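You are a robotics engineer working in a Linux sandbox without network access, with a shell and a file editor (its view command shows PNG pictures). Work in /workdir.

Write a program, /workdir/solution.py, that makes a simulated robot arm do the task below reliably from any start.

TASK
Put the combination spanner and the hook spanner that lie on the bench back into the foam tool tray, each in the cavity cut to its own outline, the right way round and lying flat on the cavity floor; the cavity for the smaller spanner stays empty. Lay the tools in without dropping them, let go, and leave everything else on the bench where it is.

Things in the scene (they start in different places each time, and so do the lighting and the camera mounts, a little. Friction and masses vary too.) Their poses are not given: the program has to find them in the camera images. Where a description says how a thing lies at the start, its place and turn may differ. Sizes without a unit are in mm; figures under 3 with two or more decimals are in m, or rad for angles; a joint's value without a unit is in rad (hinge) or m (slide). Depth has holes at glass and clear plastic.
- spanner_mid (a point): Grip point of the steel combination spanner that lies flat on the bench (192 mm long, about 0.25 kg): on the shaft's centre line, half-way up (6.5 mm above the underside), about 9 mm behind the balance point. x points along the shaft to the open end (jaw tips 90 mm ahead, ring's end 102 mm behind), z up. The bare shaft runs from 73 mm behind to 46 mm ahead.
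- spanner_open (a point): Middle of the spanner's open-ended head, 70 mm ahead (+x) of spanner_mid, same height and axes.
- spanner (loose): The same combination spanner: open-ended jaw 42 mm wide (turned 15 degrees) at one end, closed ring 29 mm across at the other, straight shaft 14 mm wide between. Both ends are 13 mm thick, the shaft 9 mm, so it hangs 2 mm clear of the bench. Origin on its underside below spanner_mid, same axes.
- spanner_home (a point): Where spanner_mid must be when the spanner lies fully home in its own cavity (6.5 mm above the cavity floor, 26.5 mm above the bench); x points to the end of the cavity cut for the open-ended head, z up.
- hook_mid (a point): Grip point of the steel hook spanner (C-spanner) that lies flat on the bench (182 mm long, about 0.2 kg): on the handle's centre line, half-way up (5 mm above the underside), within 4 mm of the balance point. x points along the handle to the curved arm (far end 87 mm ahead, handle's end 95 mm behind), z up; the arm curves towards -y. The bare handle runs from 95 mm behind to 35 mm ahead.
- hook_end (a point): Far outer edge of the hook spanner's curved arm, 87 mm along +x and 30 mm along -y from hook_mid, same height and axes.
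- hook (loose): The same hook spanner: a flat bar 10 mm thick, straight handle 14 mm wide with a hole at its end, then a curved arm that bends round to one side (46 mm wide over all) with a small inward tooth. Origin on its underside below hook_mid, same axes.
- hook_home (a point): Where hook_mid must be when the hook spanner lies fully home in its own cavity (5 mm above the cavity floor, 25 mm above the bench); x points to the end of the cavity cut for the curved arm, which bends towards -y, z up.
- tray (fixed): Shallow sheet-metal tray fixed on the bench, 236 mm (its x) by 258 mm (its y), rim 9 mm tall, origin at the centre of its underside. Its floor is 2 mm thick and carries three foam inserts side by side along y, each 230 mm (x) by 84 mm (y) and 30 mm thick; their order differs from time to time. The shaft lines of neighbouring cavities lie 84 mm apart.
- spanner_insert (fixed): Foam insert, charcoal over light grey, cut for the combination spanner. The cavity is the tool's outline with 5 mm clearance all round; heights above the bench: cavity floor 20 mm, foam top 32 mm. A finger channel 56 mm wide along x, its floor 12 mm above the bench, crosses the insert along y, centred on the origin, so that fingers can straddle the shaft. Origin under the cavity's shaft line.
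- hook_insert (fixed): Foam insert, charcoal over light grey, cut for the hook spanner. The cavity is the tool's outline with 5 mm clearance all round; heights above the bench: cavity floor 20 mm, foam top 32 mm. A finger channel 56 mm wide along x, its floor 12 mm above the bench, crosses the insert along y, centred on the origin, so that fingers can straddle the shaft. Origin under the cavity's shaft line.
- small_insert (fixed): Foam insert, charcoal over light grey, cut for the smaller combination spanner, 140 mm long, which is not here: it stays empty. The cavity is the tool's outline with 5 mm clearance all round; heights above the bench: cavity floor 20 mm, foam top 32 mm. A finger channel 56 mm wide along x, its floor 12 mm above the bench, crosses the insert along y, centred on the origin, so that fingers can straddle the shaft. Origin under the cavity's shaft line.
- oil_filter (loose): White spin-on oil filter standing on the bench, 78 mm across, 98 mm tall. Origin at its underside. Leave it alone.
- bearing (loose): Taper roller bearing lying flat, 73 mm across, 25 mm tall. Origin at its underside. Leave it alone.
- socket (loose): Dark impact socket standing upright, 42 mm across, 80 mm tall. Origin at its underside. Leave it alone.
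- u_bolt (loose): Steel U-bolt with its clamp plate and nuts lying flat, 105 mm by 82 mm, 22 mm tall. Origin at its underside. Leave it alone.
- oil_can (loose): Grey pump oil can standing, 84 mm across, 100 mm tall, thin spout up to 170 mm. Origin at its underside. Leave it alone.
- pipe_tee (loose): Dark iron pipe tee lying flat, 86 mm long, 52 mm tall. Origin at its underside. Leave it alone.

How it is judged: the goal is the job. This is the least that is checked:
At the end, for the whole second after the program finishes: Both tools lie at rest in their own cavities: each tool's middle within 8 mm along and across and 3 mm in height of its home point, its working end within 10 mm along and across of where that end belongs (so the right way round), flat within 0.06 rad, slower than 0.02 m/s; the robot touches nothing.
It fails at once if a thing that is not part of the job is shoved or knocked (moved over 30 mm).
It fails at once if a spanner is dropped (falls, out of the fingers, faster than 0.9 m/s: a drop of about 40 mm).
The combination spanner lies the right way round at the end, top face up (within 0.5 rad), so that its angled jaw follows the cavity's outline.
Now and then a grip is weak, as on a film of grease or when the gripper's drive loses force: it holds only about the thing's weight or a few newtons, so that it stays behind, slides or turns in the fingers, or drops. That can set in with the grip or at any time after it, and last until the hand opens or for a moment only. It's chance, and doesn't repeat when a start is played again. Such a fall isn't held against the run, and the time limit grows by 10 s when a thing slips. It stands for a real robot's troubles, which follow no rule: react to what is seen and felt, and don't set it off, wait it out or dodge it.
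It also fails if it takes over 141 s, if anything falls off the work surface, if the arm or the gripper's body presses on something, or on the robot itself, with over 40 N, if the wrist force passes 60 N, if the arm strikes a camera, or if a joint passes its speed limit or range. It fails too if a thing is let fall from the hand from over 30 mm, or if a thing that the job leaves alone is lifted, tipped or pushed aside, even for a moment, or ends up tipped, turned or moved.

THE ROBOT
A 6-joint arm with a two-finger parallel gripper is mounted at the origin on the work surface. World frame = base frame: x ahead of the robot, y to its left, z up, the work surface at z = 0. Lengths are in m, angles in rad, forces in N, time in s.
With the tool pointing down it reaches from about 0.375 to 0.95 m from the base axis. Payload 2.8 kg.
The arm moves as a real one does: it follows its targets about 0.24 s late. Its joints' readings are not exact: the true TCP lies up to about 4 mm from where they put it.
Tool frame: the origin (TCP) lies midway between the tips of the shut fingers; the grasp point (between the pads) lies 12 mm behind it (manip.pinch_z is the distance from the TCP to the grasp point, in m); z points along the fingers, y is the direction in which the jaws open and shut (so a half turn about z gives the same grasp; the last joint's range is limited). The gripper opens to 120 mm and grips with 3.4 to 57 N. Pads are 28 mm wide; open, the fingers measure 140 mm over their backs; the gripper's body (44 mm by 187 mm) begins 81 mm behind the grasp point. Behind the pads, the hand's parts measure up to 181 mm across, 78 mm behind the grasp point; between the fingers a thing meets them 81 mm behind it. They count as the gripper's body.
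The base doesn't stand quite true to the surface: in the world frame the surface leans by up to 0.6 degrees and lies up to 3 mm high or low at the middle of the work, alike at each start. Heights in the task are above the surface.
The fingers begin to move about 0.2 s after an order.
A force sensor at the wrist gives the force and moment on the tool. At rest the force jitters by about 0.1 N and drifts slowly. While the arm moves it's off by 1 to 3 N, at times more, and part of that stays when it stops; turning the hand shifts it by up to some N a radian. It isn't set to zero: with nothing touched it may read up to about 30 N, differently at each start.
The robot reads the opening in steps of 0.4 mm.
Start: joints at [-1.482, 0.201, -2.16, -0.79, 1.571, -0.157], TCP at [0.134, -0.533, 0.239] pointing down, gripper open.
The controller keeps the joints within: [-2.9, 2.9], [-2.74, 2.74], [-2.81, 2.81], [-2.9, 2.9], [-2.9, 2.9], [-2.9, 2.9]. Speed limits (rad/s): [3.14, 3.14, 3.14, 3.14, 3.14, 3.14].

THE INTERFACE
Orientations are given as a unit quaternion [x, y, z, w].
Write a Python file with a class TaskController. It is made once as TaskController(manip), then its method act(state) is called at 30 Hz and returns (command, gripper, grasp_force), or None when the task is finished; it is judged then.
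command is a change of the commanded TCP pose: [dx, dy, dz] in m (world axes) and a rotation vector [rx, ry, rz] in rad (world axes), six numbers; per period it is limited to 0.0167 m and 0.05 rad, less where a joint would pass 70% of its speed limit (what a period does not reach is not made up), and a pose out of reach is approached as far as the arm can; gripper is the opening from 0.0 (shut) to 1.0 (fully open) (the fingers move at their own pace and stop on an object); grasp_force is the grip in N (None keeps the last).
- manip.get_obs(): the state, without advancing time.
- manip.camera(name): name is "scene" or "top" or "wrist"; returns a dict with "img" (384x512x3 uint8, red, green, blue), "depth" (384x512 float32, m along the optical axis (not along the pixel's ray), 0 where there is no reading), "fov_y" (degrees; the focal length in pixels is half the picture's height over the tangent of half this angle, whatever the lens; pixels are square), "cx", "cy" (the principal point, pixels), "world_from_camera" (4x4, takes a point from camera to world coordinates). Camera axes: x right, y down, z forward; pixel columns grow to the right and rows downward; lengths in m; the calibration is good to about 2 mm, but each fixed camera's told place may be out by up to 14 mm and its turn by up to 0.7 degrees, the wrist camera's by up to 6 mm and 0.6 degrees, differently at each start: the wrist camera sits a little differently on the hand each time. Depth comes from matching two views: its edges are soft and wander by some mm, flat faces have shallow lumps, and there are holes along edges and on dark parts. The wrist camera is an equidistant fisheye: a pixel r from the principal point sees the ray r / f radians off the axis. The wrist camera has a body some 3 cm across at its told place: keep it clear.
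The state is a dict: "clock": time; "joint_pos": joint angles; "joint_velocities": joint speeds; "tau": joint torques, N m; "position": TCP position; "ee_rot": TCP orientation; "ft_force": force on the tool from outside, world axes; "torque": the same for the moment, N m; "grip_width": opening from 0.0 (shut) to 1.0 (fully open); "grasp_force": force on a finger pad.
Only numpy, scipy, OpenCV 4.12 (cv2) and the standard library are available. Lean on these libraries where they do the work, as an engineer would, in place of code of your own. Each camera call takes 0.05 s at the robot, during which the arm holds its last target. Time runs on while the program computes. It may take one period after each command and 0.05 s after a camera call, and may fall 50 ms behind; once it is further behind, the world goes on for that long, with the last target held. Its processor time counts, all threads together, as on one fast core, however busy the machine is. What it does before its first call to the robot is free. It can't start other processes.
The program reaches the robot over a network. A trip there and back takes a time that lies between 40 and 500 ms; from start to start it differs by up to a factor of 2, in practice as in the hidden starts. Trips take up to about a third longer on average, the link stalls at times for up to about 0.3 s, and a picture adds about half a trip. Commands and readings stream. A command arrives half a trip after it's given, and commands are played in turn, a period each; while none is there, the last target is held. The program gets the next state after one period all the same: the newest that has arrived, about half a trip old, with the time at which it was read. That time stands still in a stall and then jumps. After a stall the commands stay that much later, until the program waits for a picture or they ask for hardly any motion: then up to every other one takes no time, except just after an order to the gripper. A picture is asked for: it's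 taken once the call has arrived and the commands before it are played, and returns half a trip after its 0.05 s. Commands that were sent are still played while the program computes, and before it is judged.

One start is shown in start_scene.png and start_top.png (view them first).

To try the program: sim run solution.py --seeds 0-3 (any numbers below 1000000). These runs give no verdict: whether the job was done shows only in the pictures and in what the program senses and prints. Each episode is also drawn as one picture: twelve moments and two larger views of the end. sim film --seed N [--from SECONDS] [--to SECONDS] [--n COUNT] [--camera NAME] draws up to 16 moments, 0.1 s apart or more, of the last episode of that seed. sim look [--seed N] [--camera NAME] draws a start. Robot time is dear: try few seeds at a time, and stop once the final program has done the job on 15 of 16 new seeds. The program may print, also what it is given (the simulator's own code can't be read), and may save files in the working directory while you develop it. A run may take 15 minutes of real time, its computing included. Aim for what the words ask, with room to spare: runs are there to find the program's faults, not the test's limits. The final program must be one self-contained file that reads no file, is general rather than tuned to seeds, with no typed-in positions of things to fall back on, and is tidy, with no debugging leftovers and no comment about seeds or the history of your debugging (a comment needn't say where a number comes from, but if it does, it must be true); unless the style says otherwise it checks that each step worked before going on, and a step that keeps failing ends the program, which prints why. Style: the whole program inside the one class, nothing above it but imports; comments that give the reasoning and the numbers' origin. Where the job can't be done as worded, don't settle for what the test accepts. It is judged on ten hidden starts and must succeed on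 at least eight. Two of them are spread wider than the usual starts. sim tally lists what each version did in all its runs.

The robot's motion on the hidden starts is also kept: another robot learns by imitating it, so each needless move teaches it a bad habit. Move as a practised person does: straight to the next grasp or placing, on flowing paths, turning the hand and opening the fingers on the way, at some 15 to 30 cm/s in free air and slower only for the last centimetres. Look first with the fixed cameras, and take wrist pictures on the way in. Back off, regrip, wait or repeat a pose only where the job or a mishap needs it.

View /workdir/start_scene.png

View /workdir/start_top.png

```bash
cd /workdir; ls -la; sim --help; sim run --help; sim look --help; sim film --help; nproc; python3 -c "import sys,numpy,scipy,cv2;print(sys.version,numpy.__version__,scipy.__version__,cv2.__version__)"; python3 -c "import matplotlib"
```

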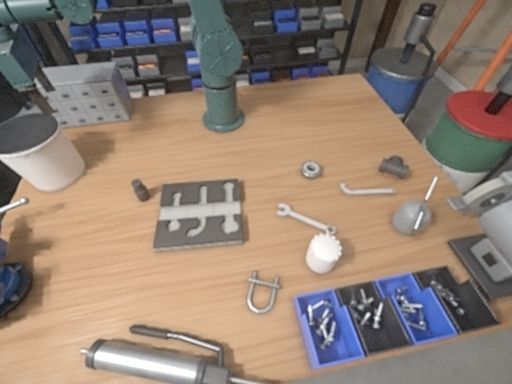

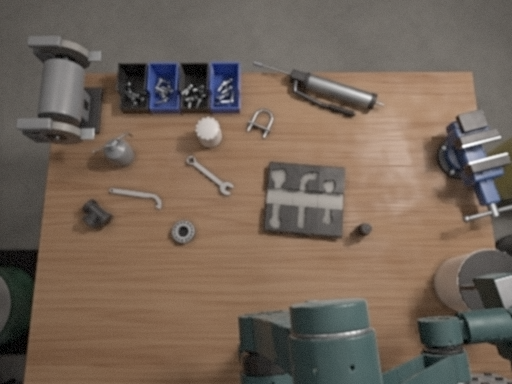

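```text
total 564
drwxr-xr-x  3 agent agent   4096 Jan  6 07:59 .
drwxr-xr-x 23 root  root    4096 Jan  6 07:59 ..
drwxr-xr-x  2 agent agent   4096 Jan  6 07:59 pics
-rw-r--r--  1 agent agent 292276 Jan  1  1970 start_scene.png
-rw-r--r--  1 agent agent 267556 Jan  1  1970 start_top.png
usage: sim [-h] {run,look,film,tally} ...

positional arguments:
  {run,look,film,tally}

options:
  -h, --help            show this help message and exit
usage: sim run [-h] [--seeds SEEDS] [--film] program

positional arguments:
  program

options:
  -h, --help     show this help message and exit
  --seeds SEEDS
  --film
usage: sim look [-h] [--seed SEED] [--camera CAMERA]

options:
  -h, --help       show this help message and exit
  --seed SEED
  --camera CAMERA
usage: sim film [-h] [--seed SEED] [--from START] [--to STOP] [--n N]
                [--camera CAMERA]

options:
  -h, --help       show this help message and exit
  --seed SEED
  --from START
  --to STOP
  --n N
  --camera CAMERA
4
3.13.15 (main, Aug  5 2026, 12:25:43) [GCC 15.3.0] 2.3.5 1.16.1 4.12.0
Traceback (most recent call last):
  File "<string>", line 1, in <module>
    import matplotlib
ModuleNotFoundError: No module named 'matplotlib'
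```

```bash
cd /workdir; for s in 1 2 3 4 5 6; do sim look --seed $s --camera top; done; sim look --seed 1 --camera wrist; ls pics; sim tally
```

```text
picture: /workdir/pics/look_1.png
picture: /workdir/pics/look_2.png
picture: /workdir/pics/look_3.png
picture: /workdir/pics/look_4.png
picture: /workdir/pics/look_5.png
picture: /workdir/pics/look_6.png
picture: /workdir/pics/look_7.png
look_1.png
look_2.png
look_3.png
look_4.png
look_5.png
look_6.png
look_7.png
no runs yet
```

```bash
cd /workdir; python3 -c "
import cv2,numpy as np
I=[cv2.imread(f'pics/look_{i}.png') for i in range(1,8)]
print([i.shape for i in I])
I=[cv2.resize(i,(512,384)) for i in I]
I+= [I[0]*0]*2
cv2.imwrite('m.png',np.vstack([np.hstack(I[k:k+3]) for k in (0,3,6)]))"
```

View /workdir/m.png

```text
[(384, 512, 3), (384, 512, 3), (384, 512, 3), (384, 512, 3), (384, 512, 3), (384, 512, 3), (384, 512, 3)]
```

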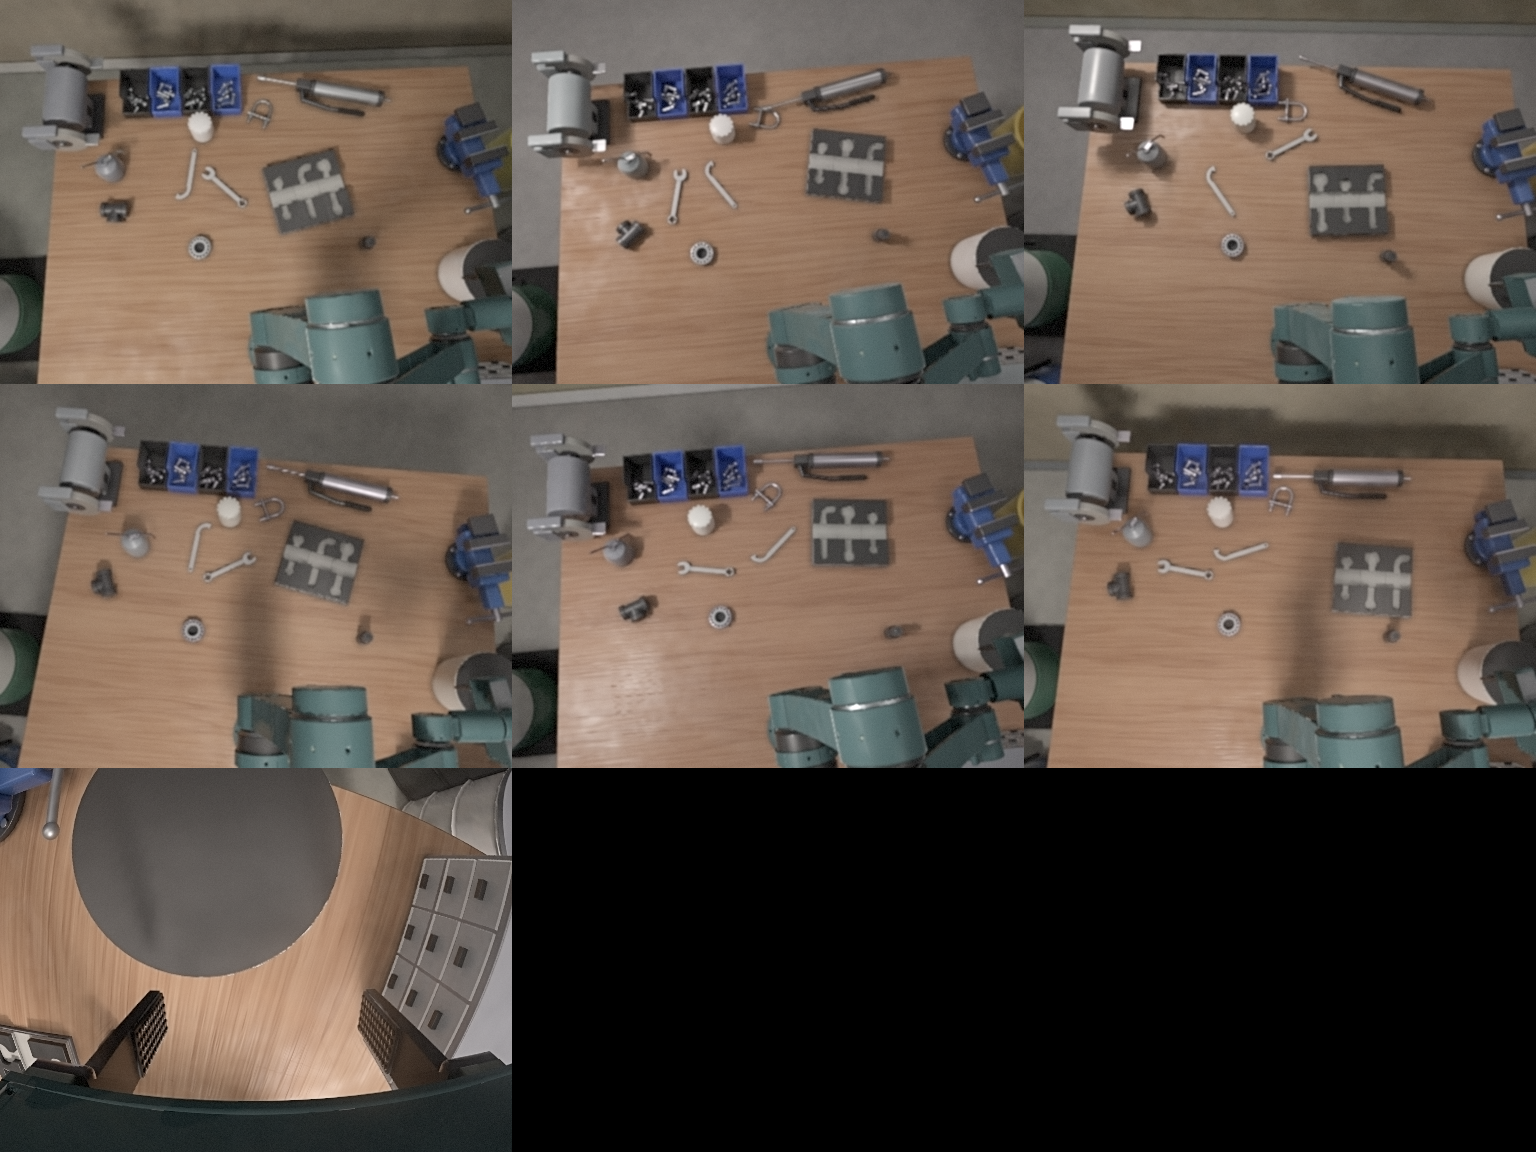

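```bash
cd /workdir; mkdir -p d; cat > cap.py <<'E'
import numpy as np, pickle, time, os
class TaskController:
    def __init__(s, m):
        s.m=m; print([a for a in dir(m) if not a.startswith('_')], m.pinch_z)
        s.k=0
    def act(s, st):
        if s.k==0:
            print(st)
            D={}
            for n in ('top','scene','wrist'):
                D[n]=s.m.camera(n); print(n,s.m.get_obs()['clock'],{k:v for k,v in D[n].items() if k not in('img','depth')})
            D['st']=st
            i=len(os.listdir('/workdir/d'))
            pickle.dump(D,open(f'/workdir/d/s{int(time.time()*1000)%10**8}.pkl','wb'))
        s.k+=1
        if s.k>3: return None
        return np.zeros(6),1.0,None
E
sim run cap.py --seeds 0-1; ls d
```

```text
seed 0: ran (3.3 s)
  peaks (forces smoothed over 0.04 s; joint_speed as a share of its limit): {'wrist_N': 0.24, 'joint_speed': 0.0}
  printed:
    ['MotionError', 'camera', 'get_obs', 'pinch_z'] 0.0115
    {'clock': 0.0, 'joint_pos': array([-1.48244491,  0.20095216, -2.16691782, -0.78569016,  1.5707673 ,
           -0.15740861]), 'joint_velocities': array([ 5.25266422e-05,  5.90475766e-05, -2.11534428e-03, -6.62445303e-04,
           -1.46719428e-03, -1.03489263e-04]), 'tau': array([ 1.23629767e-02, -4.14326852e+01,  1.51267340e+01, -3.79386211e+00,
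            1.03462578e-02,  2.28995285e-03]), 'position': array([ 0.13342661, -0.52906844,  0.23447583]), 'ee_rot': array([ 0.78843309, -0.6150942 , -0.00389392, -0.00415128]), 'ft_force': array([  4.4892686 ,   8.5097913 , -14.24633546]), 'torque': array([ 0.28766412, -0.01648162,  0.08164896]), 'grasp_force': 0.0, 'grip_width': 1.000041638907395}
    top 0.4167 {'fov_y': 51.160315294251205, 'cx': 257.41882257758334, 'cy': 189.66508142009164, 'world_from_camera': array([[-0.02861937, -0.97728284,  0.20999804,  0.22890308],
           [-0.9995893 ,  0.02767138, -0.00745173,  0.04620834],
           [ 0.00147151, -0.21012506, -0.97767341,  1.32451089],
           [ 0.        ,  0.        ,  0.        ,  1.        ]])}
    scene 0.975 {'fov_y': 73.40648872570883, 'cx': 256.66775101004635, 'cy': 192.0023370792555, 'world_from_camera': array([[ 0.15229803,  0.81323751, -0.56164941,  0.94175306],
           [ 0.98832286, -0.12254377,  0.09055904, -0.02235218],
           [ 0.00481937, -0.56888292, -0.8224044 ,  0.72377485],
           [ 0.        ,  0.        ,  0.        ,  1.        ]])}
    wrist 1.5333 {'fov_y': 65.70646984690485, 'cx': 252.28614321750723, 'cy': 190.27654529514697, 'world_from_camera': array([[-0.96971349, -0.23483961, -0.06712751,  0.16252415],
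           [-0.2442315 ,  0.92940118,  0.27670278, -0.60357569],
           [-0.00259238,  0.28471707, -0.95860809,  0.39662212],
           [ 0.        ,  0.        ,  0.        ,  1.        ]])}
seed 1: ran (4.04 s)
  peaks (forces smoothed over 0.04 s; joint_speed as a share of its limit): {'wrist_N': 0.24, 'joint_speed': 0.0}
  printed:
    ['MotionError', 'camera', 'get_obs', 'pinch_z'] 0.0115
    {'clock': 0.0, 'joint_pos': array([-1.48244061,  0.2009561 , -2.16692381, -0.78569444,  1.57076851,
           -0.15739723]), 'joint_velocities': array([-0.00074174,  0.00061895, -0.00194594, -0.00023222,  0.00074301,
            0.0008987 ]), 'tau': array([ 1.36094121e-02, -4.14402224e+01,  1.51295788e+01, -3.79300852e+00,
            1.66978153e-02,  5.34337873e-03]), 'position': array([ 0.13342897, -0.52906547,  0.23447182]), 'ee_rot': array([ 0.7884309 , -0.61509698, -0.00389544, -0.00415374]), 'ft_force': array([ 1.23448733, -8.1971804 , -3.67589145]), 'torque': array([ 0.0245493 , -0.00459503,  0.03072205]), 'grasp_force': 0.0, 'grip_width': 1.000041638907395}
    top 0.5083 {'fov_y': 51.160315294251205, 'cx': 257.41882257758334, 'cy': 189.66508142009164, 'world_from_camera': array([[-0.03703146, -0.97538159,  0.21739234,  0.20151881],
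           [-0.99925828,  0.03844181,  0.00226062,  0.05986394],
           [-0.01056192, -0.21714738, -0.97608169,  1.33918951],
           [ 0.        ,  0.        ,  0.        ,  1.        ]])}
    scene 1.3417 {'fov_y': 73.40648872570883, 'cx': 256.66775101004635, 'cy': 192.0023370792555, 'world_from_camera': array([[ 0.21016603,  0.7897557 , -0.57629521,  0.94795742],
           [ 0.97764772, -0.16619252,  0.1287827 , -0.04162695],
           [ 0.00593092, -0.59047945, -0.80703088,  0.67781427],
           [ 0.        ,  0.        ,  0.        ,  1.        ]])}
    wrist 2.1083 {'fov_y': 65.70646984690485, 'cx': 252.28614321750723, 'cy': 190.27654529514697, 'world_from_camera': array([[-0.96971351, -0.2348392 , -0.06712871,  0.16252256],
           [-0.24423143,  0.92939895,  0.27671031, -0.60357465],
           [-0.00259308,  0.28472467, -0.95860583,  0.39661729],
           [ 0.        ,  0.        ,  0.        ,  1.        ]])}
seed 0 drawn, picture: /workdir/pics/film_2_0.png
seed 1 drawn, picture: /workdir/pics/film_2_1.png
2 run
s22432934.pkl
s22433431.pkl
```

```bash
cd /workdir; cat > v.py <<'E'
import numpy as np,cv2,pickle,glob
from scipy.spatial.transform import Rotation as R
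def cloud(c,fish=False):
    H,W=c['depth'].shape; f=H/2/np.tan(np.radians(c['fov_y'])/2)
    u,v=np.meshgrid(np.arange(W)-c['cx'],np.arange(H)-c['cy'])
    if fish:
        r=np.hypot(u,v)+1e-9; s=np.tan(r/f)/r
    else: s=1/f
    P=np.stack([u*s,v*s,np.ones_like(u)],-1)*c['depth'][...,None]
    T=c['world_from_camera']; return P@T[:3,:3].T+T[:3,3]
def hm(c,fish=False,lo=-.02,hi=.06):
    P=cloud(c,fish); z=np.clip((P[...,2]-lo)/(hi-lo),0,1)
    im=cv2.applyColorMap((z*255).astype('u1'),cv2.COLORMAP_TURBO); im[c['depth']==0]=0
    return im
if __name__=='__main__':
  rows=[]
  for f in sorted(glob.glob('d/s*.pkl')):
    D=pickle.load(open(f,'rb'))
    rows.append(np.hstack([D[n]['img'][...,::-1] for n in('top','scene','wrist')]))
    rows.append(np.hstack([hm(D[n],n=='wrist',hi=.06 if n!='wrist' else .25) for n in('top','scene','wrist')]))
    st=D['st'];T=np.eye(4);T[:3,:3]=R.from_quat(st['ee_rot']).as_matrix();T[:3,3]=st['position']
    print(np.round(np.linalg.inv(T)@D['wrist']['world_from_camera'],4)); print(T)
  cv2.imwrite('m.png',np.vstack(rows))
E
python3 v.py
```

View /workdir/m.png

View /workdir/pics/film_2_0.png

```text
[[ 1.000e-03 -9.618e-01 -2.739e-01  7.750e-02]
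 [ 1.000e+00  1.200e-03 -5.000e-04 -1.040e-02]
 [ 8.000e-04 -2.739e-01  9.618e-01 -1.630e-01]
 [ 0.000e+00  0.000e+00  0.000e+00  1.000e+00]]
[[ 0.24328107 -0.96995529 -0.00103267  0.13342897]
 [-0.96989056 -0.24327691  0.01134201 -0.52906547]
 [-0.01125247 -0.00175772 -0.99993514  0.23447182]
 [ 0.          0.          0.          1.        ]]
[[ 1.000e-03 -9.618e-01 -2.739e-01  7.750e-02]
 [ 1.000e+00  1.200e-03 -5.000e-04 -1.040e-02]
 [ 8.000e-04 -2.739e-01  9.618e-01 -1.630e-01]
 [ 0.000e+00  0.000e+00  0.000e+00  1.000e+00]]
[[ 0.24328793 -0.96995356 -0.00103333  0.13342661]
 [-0.9698889  -0.24328379  0.01133628 -0.52906844]
 [-0.01124705 -0.00175576 -0.99993521  0.23447583]
 [ 0.          0.          0.          1.        ]]
```

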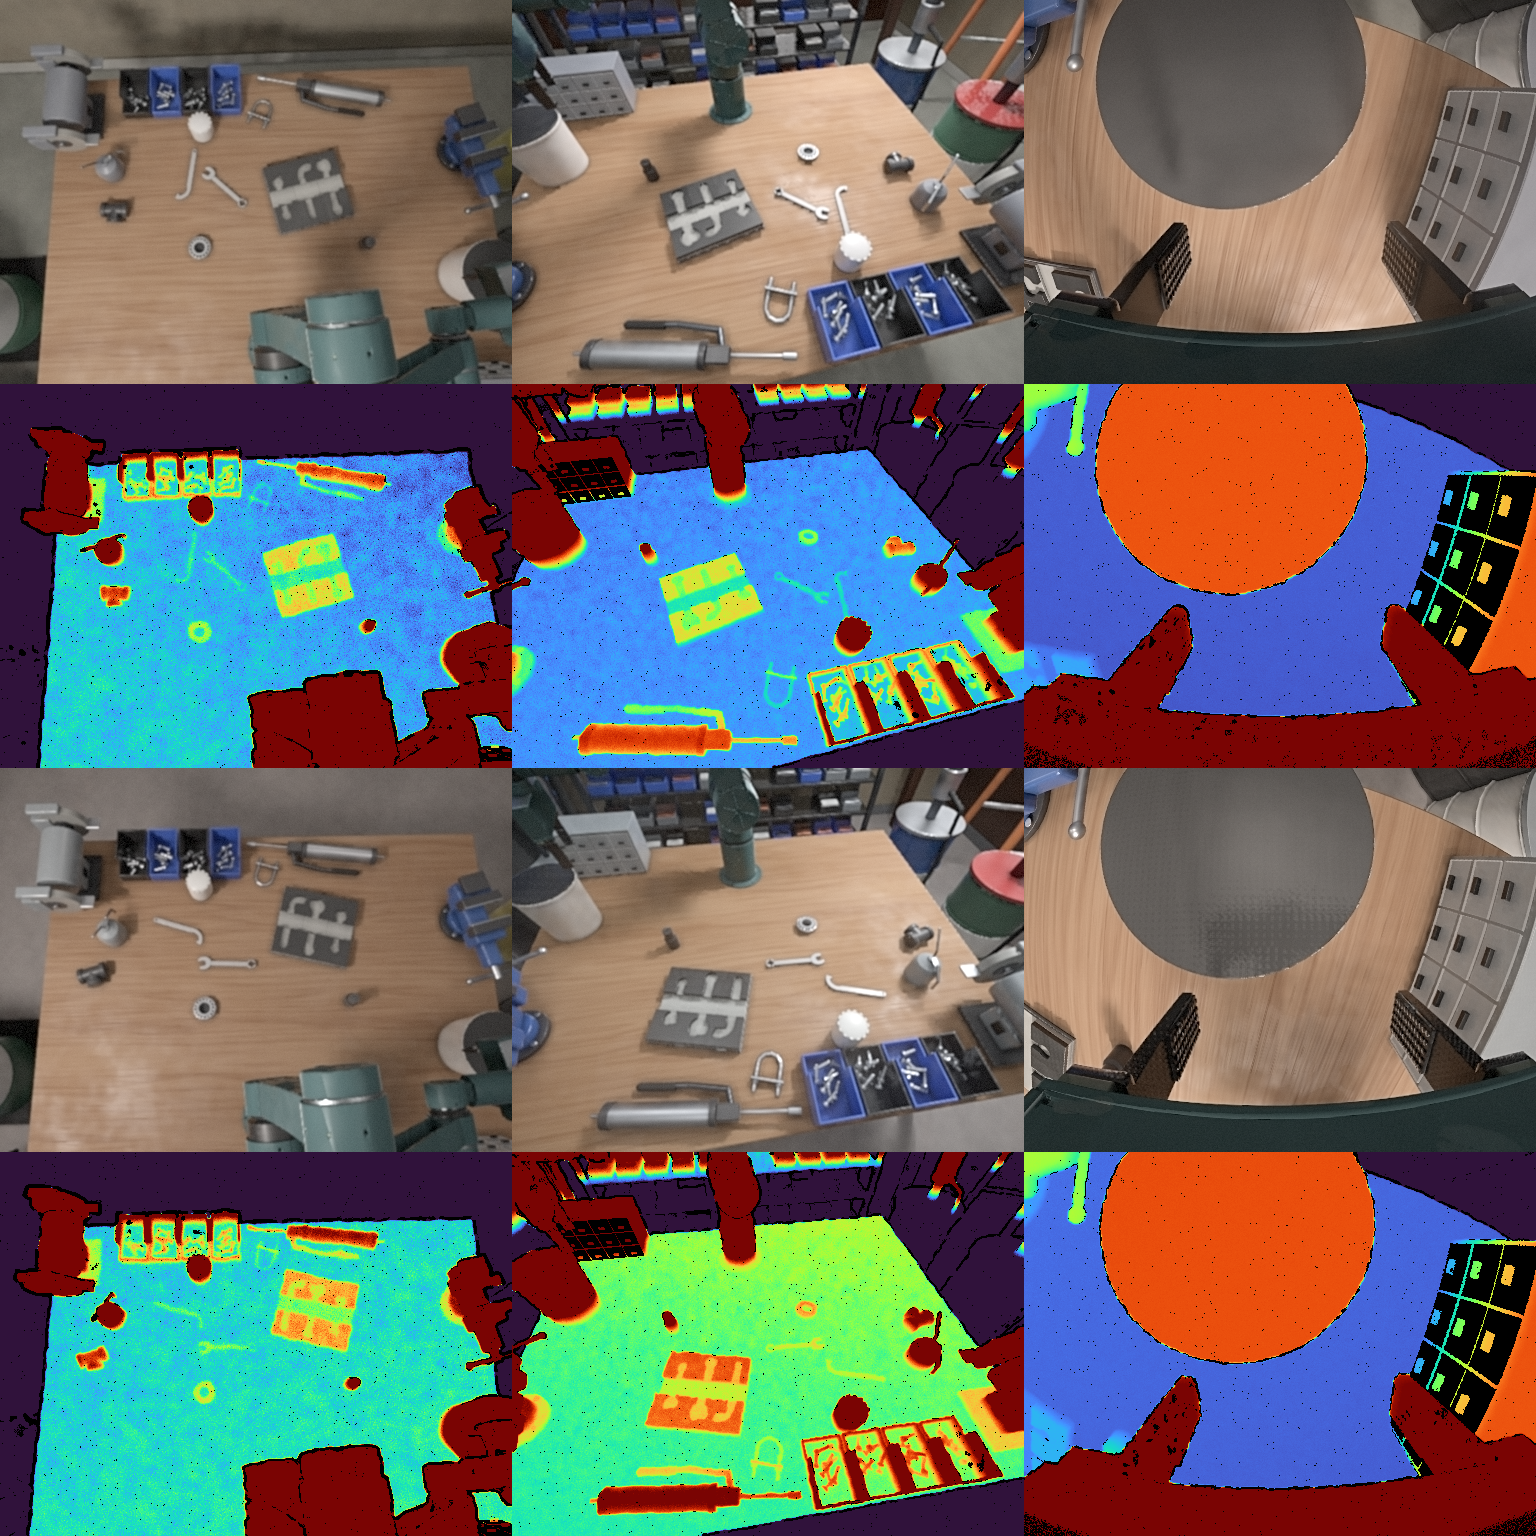

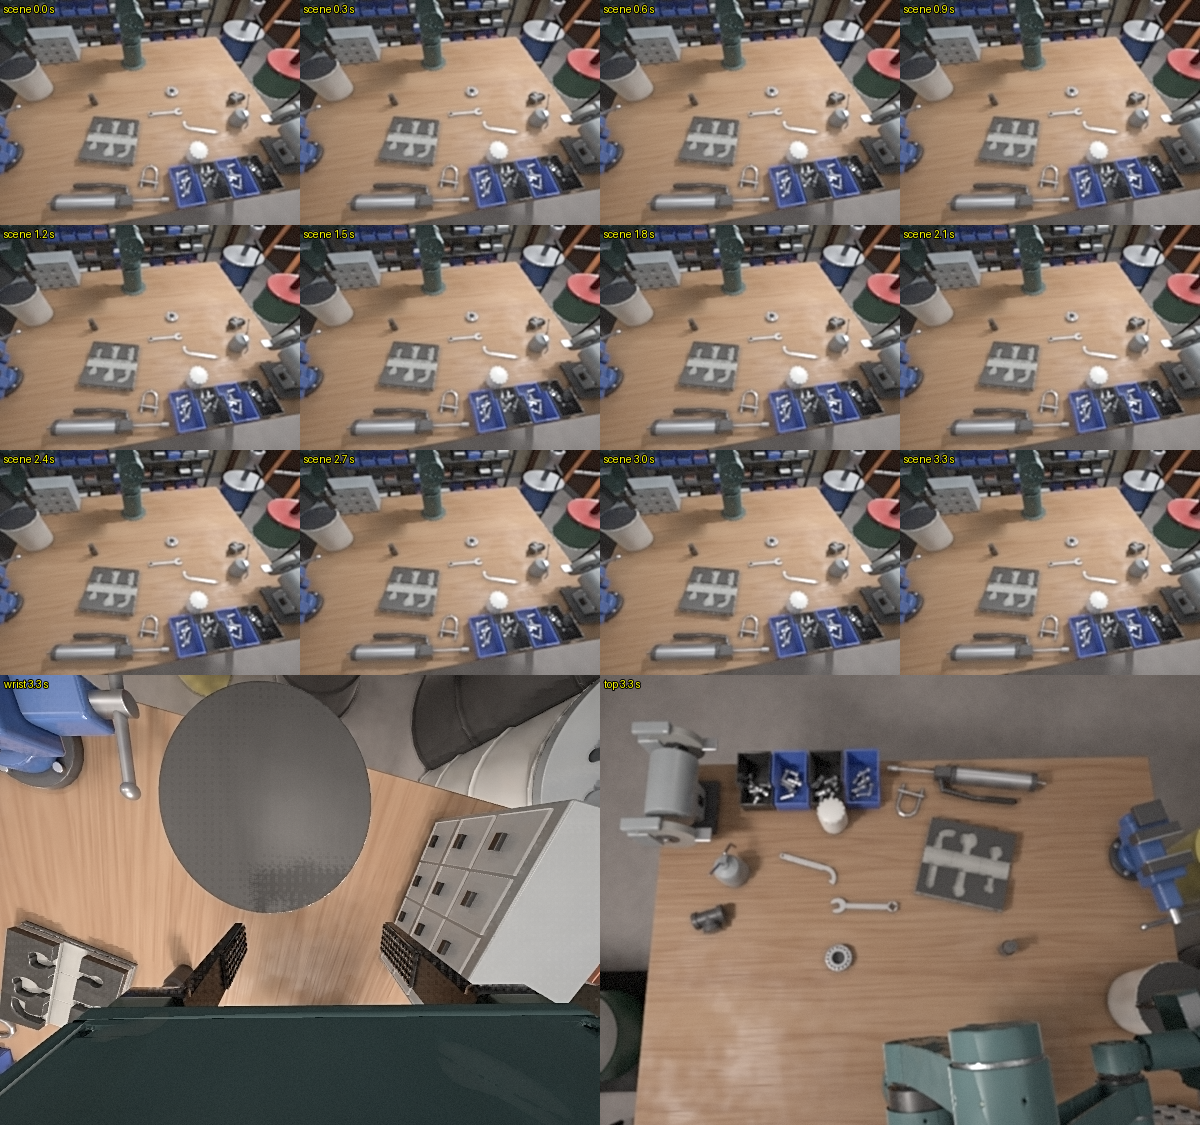

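```bash
cd /workdir; cat > v2.py <<'E'
from v import *
def ortho(c,x0,x1,y0,y1,res,z,fish=False):
    X,Y=np.meshgrid(np.arange(x1,x0,-res),np.arange(y1,y0,-res),indexing='ij')
    P=np.stack([X,Y,X*0+z],-1);T=c['world_from_camera'];p=(P-T[:3,3])@T[:3,:3]
    f=192/np.tan(np.radians(c['fov_y'])/2)
    if fish:
        r=np.hypot(p[...,0],p[...,1]);s=f*np.arctan2(r,p[...,2])/r
    else: s=f/p[...,2]
    return cv2.remap(c['img'][...,::-1],(p[...,0]*s+c['cx']).astype('f4'),(p[...,1]*s+c['cy']).astype('f4'),cv2.INTER_CUBIC)
if __name__=='__main__':
  rows=[];r2=[]
  for f in sorted(glob.glob('d/s*.pkl')):
    D=pickle.load(open(f,'rb'))
    rows.append(np.hstack([ortho(D[n],.3,.85,-.35,.55,.001,.01) for n in('top','scene')]))
    c=D['wrist'];st=D['st'];P=(cloud(c,True)-st['position'])@R.from_quat(st['ee_rot']).as_matrix()
    ims=[cv2.convertScaleAbs(c['img'][200:340,60:460,::-1],alpha=2)]
    for k,(lo,hi) in enumerate([(-.02,.02),(.05,.08),(-.06,.01)]):
        a=np.abs(P[...,k]) if k==1 else P[...,k]
        im=cv2.applyColorMap((np.clip((a-lo)/(hi-lo),0,1)*255).astype('u1'),cv2.COLORMAP_TURBO);im[c['depth']==0]=0
        ims.append(im[200:340,60:460])
    r2.append(np.vstack(ims))
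  cv2.imwrite('m.png',np.vstack(rows));cv2.imwrite('m2.png',cv2.resize(np.hstack(r2),None,fx=2.2,fy=2.2,interpolation=cv2.INTER_NEAREST))
E
python3 v2.py
```

View /workdir/m.png

View /workdir/m2.png

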